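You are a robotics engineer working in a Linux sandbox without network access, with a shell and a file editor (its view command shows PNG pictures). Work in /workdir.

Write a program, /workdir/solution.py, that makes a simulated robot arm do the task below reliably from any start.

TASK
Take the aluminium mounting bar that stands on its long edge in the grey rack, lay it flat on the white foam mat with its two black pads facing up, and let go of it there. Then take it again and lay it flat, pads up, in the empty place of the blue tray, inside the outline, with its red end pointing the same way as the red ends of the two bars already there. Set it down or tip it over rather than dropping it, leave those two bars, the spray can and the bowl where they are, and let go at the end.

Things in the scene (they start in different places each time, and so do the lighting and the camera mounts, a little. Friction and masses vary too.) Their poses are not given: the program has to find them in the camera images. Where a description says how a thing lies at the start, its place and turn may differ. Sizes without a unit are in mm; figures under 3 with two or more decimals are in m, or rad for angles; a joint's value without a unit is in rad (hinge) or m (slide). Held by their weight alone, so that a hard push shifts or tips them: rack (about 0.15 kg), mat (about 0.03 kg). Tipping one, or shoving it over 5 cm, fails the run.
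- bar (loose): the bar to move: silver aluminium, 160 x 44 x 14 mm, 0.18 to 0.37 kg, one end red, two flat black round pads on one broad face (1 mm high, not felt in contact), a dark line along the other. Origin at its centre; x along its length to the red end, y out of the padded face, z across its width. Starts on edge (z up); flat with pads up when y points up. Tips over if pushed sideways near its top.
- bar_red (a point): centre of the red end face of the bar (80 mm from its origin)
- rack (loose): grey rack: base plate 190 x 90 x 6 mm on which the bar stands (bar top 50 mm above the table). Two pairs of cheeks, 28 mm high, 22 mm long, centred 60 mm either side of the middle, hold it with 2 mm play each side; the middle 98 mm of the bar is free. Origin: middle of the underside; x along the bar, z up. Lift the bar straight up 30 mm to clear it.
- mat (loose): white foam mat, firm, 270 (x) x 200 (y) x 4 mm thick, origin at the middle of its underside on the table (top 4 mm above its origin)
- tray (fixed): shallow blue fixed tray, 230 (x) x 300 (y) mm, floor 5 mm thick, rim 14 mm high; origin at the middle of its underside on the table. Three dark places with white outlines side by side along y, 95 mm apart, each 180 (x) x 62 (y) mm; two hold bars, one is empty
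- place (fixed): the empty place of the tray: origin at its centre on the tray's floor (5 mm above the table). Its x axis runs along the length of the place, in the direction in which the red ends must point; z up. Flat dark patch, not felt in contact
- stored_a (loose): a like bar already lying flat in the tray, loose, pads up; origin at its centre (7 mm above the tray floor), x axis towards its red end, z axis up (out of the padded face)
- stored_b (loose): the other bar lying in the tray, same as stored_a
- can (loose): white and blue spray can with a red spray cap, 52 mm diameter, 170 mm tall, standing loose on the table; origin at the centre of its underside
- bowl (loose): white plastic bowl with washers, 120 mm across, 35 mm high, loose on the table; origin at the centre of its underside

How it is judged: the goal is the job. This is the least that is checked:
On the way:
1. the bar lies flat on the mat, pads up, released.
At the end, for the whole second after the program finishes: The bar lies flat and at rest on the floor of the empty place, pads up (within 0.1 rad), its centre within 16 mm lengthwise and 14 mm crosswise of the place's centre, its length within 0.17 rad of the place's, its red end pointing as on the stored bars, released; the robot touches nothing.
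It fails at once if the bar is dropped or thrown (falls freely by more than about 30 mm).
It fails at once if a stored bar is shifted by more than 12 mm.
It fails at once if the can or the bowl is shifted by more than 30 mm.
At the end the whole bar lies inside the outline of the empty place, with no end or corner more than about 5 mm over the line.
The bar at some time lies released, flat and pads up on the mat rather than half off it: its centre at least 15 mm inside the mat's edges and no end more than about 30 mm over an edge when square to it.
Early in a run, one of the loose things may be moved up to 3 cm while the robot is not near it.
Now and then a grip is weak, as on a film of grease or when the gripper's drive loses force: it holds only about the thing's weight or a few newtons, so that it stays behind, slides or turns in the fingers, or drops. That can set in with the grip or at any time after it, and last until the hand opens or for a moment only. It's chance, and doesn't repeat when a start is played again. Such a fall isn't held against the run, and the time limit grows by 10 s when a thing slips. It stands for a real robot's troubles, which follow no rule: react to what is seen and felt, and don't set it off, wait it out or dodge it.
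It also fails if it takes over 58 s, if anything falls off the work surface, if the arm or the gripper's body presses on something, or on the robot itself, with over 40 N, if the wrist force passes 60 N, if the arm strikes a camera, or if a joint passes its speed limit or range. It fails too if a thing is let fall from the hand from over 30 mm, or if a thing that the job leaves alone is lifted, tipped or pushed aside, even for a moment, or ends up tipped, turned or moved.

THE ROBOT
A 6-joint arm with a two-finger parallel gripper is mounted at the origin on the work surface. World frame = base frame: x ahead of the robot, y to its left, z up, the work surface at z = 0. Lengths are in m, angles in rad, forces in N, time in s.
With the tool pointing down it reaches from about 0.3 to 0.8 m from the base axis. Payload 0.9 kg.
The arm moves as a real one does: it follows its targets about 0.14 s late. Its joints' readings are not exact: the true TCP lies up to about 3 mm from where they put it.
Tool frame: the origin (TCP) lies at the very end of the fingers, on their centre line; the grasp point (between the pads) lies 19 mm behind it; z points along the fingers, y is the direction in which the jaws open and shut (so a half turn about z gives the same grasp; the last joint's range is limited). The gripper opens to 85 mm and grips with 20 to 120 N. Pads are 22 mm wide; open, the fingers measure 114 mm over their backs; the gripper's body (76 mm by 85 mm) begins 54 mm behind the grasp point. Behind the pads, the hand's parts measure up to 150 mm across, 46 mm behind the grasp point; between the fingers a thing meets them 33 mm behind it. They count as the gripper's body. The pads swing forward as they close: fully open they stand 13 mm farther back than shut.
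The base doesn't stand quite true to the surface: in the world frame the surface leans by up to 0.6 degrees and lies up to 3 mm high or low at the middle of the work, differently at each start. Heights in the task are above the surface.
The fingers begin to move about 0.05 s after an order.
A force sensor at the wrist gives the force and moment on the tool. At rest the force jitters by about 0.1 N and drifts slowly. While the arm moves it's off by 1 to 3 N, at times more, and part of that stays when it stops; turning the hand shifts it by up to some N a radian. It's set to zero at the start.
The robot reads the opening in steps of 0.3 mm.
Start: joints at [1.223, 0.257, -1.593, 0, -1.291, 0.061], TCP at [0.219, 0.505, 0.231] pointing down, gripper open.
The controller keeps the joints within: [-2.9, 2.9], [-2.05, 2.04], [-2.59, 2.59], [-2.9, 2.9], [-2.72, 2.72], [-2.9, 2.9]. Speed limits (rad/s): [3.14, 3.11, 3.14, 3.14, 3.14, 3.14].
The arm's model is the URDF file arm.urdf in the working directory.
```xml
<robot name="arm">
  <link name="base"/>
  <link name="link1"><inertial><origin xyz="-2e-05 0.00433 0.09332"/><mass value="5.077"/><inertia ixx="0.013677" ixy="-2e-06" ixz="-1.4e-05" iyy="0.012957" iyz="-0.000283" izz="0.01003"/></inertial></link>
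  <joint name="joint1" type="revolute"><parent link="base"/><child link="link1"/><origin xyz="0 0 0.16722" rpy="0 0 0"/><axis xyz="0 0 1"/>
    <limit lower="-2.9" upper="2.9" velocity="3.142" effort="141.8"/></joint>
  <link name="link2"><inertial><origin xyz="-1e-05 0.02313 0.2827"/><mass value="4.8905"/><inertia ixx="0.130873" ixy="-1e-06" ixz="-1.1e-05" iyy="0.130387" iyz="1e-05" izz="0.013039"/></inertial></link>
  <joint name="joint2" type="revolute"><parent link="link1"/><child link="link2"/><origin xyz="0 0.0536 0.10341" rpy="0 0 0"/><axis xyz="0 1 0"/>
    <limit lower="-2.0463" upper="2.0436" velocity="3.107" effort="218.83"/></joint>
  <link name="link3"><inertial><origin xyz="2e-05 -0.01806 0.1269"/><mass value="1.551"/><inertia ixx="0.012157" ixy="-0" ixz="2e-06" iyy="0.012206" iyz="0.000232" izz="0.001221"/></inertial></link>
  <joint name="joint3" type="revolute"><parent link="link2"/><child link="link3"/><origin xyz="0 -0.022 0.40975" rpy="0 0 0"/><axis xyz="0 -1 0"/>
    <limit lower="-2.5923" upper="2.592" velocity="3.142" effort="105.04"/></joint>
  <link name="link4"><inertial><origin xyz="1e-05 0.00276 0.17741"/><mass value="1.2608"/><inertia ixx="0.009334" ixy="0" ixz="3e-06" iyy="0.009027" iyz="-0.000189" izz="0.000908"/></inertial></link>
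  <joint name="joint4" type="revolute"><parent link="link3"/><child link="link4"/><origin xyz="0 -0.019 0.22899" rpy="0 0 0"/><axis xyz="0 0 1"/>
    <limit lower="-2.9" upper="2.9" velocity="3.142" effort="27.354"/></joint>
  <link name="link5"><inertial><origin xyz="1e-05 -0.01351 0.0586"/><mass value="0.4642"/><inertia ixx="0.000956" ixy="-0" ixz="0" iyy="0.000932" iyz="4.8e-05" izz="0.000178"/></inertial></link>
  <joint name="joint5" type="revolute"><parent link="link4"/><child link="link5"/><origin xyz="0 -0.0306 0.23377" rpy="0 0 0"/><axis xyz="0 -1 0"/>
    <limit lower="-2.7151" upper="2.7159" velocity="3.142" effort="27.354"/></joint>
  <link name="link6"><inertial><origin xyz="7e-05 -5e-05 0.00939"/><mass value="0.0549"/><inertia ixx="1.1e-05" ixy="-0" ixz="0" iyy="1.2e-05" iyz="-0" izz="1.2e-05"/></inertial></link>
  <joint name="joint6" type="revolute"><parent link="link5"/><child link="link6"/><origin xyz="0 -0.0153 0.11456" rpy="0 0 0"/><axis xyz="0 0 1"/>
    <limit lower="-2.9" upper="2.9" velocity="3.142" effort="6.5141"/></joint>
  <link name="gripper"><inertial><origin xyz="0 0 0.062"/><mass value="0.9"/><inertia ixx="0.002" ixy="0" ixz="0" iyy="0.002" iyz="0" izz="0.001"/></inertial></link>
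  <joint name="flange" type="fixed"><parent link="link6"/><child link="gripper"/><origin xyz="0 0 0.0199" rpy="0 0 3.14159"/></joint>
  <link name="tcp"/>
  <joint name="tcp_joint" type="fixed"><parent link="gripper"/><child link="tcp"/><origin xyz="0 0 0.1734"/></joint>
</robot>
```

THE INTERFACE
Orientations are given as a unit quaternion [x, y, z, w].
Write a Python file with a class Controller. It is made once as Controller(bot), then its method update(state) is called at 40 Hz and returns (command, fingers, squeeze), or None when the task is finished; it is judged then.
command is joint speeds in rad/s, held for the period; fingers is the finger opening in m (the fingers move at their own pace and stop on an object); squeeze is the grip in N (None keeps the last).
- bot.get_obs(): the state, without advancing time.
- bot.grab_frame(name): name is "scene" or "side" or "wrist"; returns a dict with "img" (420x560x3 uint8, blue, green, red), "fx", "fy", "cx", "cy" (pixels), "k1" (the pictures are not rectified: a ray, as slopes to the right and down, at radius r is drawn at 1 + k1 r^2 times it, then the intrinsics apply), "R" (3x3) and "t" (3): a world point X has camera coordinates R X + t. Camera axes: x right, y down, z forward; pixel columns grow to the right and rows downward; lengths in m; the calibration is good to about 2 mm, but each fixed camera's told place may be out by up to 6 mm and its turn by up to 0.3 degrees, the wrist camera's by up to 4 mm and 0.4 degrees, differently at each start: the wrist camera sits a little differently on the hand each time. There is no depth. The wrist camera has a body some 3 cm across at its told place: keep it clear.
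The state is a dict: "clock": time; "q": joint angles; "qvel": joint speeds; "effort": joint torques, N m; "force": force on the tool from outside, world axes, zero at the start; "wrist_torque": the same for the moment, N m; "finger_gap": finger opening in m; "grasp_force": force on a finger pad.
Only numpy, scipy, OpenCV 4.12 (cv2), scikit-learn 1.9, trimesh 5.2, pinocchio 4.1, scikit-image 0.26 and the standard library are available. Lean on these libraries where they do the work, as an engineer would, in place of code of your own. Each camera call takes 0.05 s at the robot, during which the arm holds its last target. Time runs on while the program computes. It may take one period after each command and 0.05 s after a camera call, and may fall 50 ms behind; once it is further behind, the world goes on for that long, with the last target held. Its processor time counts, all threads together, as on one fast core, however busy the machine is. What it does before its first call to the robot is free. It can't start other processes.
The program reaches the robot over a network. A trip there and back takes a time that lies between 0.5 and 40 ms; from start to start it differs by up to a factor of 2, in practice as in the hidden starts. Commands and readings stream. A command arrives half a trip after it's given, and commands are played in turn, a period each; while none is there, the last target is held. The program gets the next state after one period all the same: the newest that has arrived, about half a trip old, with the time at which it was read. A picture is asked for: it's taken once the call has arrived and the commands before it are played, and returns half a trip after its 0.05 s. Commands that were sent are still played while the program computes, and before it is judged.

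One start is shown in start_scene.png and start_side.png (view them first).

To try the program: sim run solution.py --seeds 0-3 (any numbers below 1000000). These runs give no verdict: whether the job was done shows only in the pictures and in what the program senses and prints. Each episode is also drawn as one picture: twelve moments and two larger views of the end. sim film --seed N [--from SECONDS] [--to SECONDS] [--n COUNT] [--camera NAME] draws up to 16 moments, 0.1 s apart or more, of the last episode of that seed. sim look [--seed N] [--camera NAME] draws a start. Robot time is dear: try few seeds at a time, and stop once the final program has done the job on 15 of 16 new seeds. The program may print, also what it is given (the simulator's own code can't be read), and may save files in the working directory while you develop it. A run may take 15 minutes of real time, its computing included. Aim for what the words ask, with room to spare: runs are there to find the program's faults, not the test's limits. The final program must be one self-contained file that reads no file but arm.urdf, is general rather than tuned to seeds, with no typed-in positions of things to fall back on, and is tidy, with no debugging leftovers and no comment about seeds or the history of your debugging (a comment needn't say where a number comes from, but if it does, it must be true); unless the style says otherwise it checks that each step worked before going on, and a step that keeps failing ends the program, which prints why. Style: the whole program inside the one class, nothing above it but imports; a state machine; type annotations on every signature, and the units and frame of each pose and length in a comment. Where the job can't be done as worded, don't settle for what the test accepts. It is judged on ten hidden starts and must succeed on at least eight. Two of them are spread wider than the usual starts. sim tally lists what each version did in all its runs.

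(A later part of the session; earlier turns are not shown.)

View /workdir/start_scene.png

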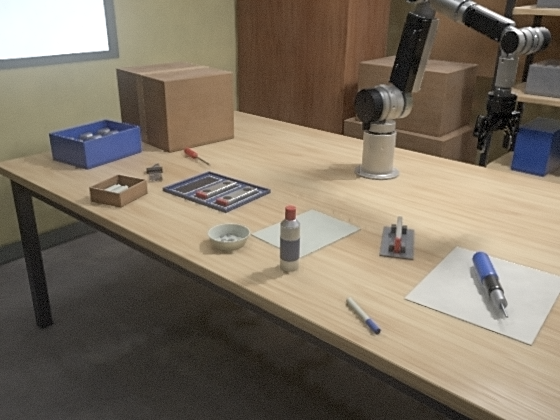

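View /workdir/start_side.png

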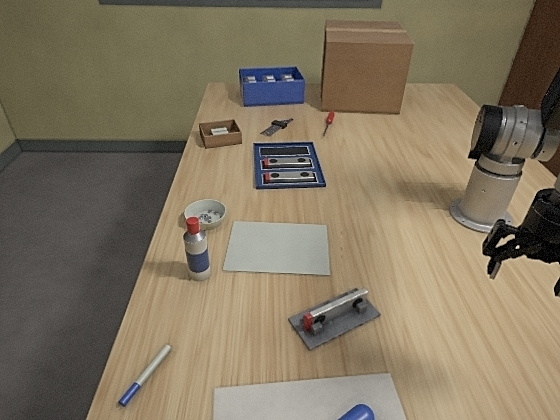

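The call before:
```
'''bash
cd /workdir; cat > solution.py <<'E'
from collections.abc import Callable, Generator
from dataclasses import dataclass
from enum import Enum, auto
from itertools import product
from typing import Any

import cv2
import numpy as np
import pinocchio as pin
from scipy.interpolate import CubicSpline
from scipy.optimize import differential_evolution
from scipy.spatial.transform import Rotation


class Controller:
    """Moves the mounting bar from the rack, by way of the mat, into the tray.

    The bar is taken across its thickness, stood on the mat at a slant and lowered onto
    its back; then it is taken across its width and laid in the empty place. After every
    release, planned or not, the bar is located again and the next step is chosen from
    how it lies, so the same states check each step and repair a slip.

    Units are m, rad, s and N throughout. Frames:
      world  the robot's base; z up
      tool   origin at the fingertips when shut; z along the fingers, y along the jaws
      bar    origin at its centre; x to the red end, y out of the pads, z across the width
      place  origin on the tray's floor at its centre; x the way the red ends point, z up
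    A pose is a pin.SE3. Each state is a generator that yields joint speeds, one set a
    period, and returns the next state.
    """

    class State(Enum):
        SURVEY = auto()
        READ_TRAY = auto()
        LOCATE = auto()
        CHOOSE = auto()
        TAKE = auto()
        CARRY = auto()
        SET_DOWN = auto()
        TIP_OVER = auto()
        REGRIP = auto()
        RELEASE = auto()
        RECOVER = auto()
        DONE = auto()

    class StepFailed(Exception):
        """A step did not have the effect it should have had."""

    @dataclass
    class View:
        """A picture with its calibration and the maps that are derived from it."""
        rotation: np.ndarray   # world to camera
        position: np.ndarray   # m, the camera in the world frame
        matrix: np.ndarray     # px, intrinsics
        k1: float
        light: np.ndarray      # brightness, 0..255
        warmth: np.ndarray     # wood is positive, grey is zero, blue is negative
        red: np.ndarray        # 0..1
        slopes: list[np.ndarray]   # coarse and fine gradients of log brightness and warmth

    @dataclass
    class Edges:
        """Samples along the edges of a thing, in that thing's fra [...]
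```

View /workdir/m.png

```text
survey 0.5484790802001953 [ 0.4 -2.3 -0.3] mat [530. 120.   4.] ypr [0. 0. 0.] can [745.8 224.7] tray [ 535. -325.    5.] ypr [15.  0.  0.]
the tray does not show two bars and an empty place [ 515.4 -326.4    7.2] ypr [16.1  0.   0. ]
out 0.22200417518615723 [ 541.1 -302.2   28.5] ypr [18.  -2.2  4.3]
w1 0.011037111282348633 [ 532.5 -296.5   33.2] ypr [21.9 -6.3  9.9] 0.0
w2 0.014694929122924805 [ 523.3 -292.1   38.2] ypr [ 25.4 -10.7  15.3] 0.0
survey 0.40567493438720703 [ 0.2  6.5 -7.5] mat [480. -20.   4.] ypr [-5.  0.  0.] can [693.7 231.7] tray [ 525. -335.    5.] ypr [10.  0.  0.]
the tray does not show two bars and an empty place [ 532.3 -338.2   12. ] ypr [12.3  0.   0. ]
out 0.17107939720153809 [ 514.8 -212.8   36.8] ypr [19.6 -4.1  2.2]
w1 0.007496356964111328 [ 505.9 -207.3   41. ] ypr [23.6 -8.   7.7] 0.0
w2 0.00980520248413086 [ 496.4 -203.    45.5] ypr [ 27.3 -12.2  12.9] 0.0
survey 0.5252773761749268 [1.5 6.8 1.4] mat [575.  75.   4.] ypr [-5.  0.  0.] can [760.1 260.5] tray [ 485. -310.    5.] ypr [5. 0. 0.]
tray 0.09881377220153809 [ 473.4 -338.5    6.6] ypr [5.1 0.  0. ] [ 465.1 -243.9    6.6] ypr [5.1 0.  0. ]
out 0.28731584548950195 [542.1 292.2  31.5] ypr [29.4 -1.   0.9]
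w1 0.05872964859008789 [535.4 281.6  22.2] ypr [30.8 -3.7  6.8] 0.17732910746738928
w2 0.07992696762084961 [531.6 280.8  31.3] ypr [29.9 -1.6  6.9] 0.15014892399988206
survey 0.3400266170501709 [-4.7  4.5  1.3] mat [500. 140.   4.] ypr [0. 0. 0.] can [716. 205.] tray [ 640. -190.    5.] ypr [-5.  0.  0.]
the tray does not show two bars and an empty place [ 634.4 -186.8    8.2] ypr [-3.7  0.   0. ]
out 0.15847349166870117 [464.5 438.7  36.5] ypr [44.2 -0.8 -3.5]
w1 0.11823368072509766 [456.9 435.5  26. ] ypr [44.5 -0.2  1.2] 0.393003775724725
w2 0.17256593704223633 [459.5 433.1  20. ] ypr [ 43.4  -5.  -13. ] 0.11303858891333943
```

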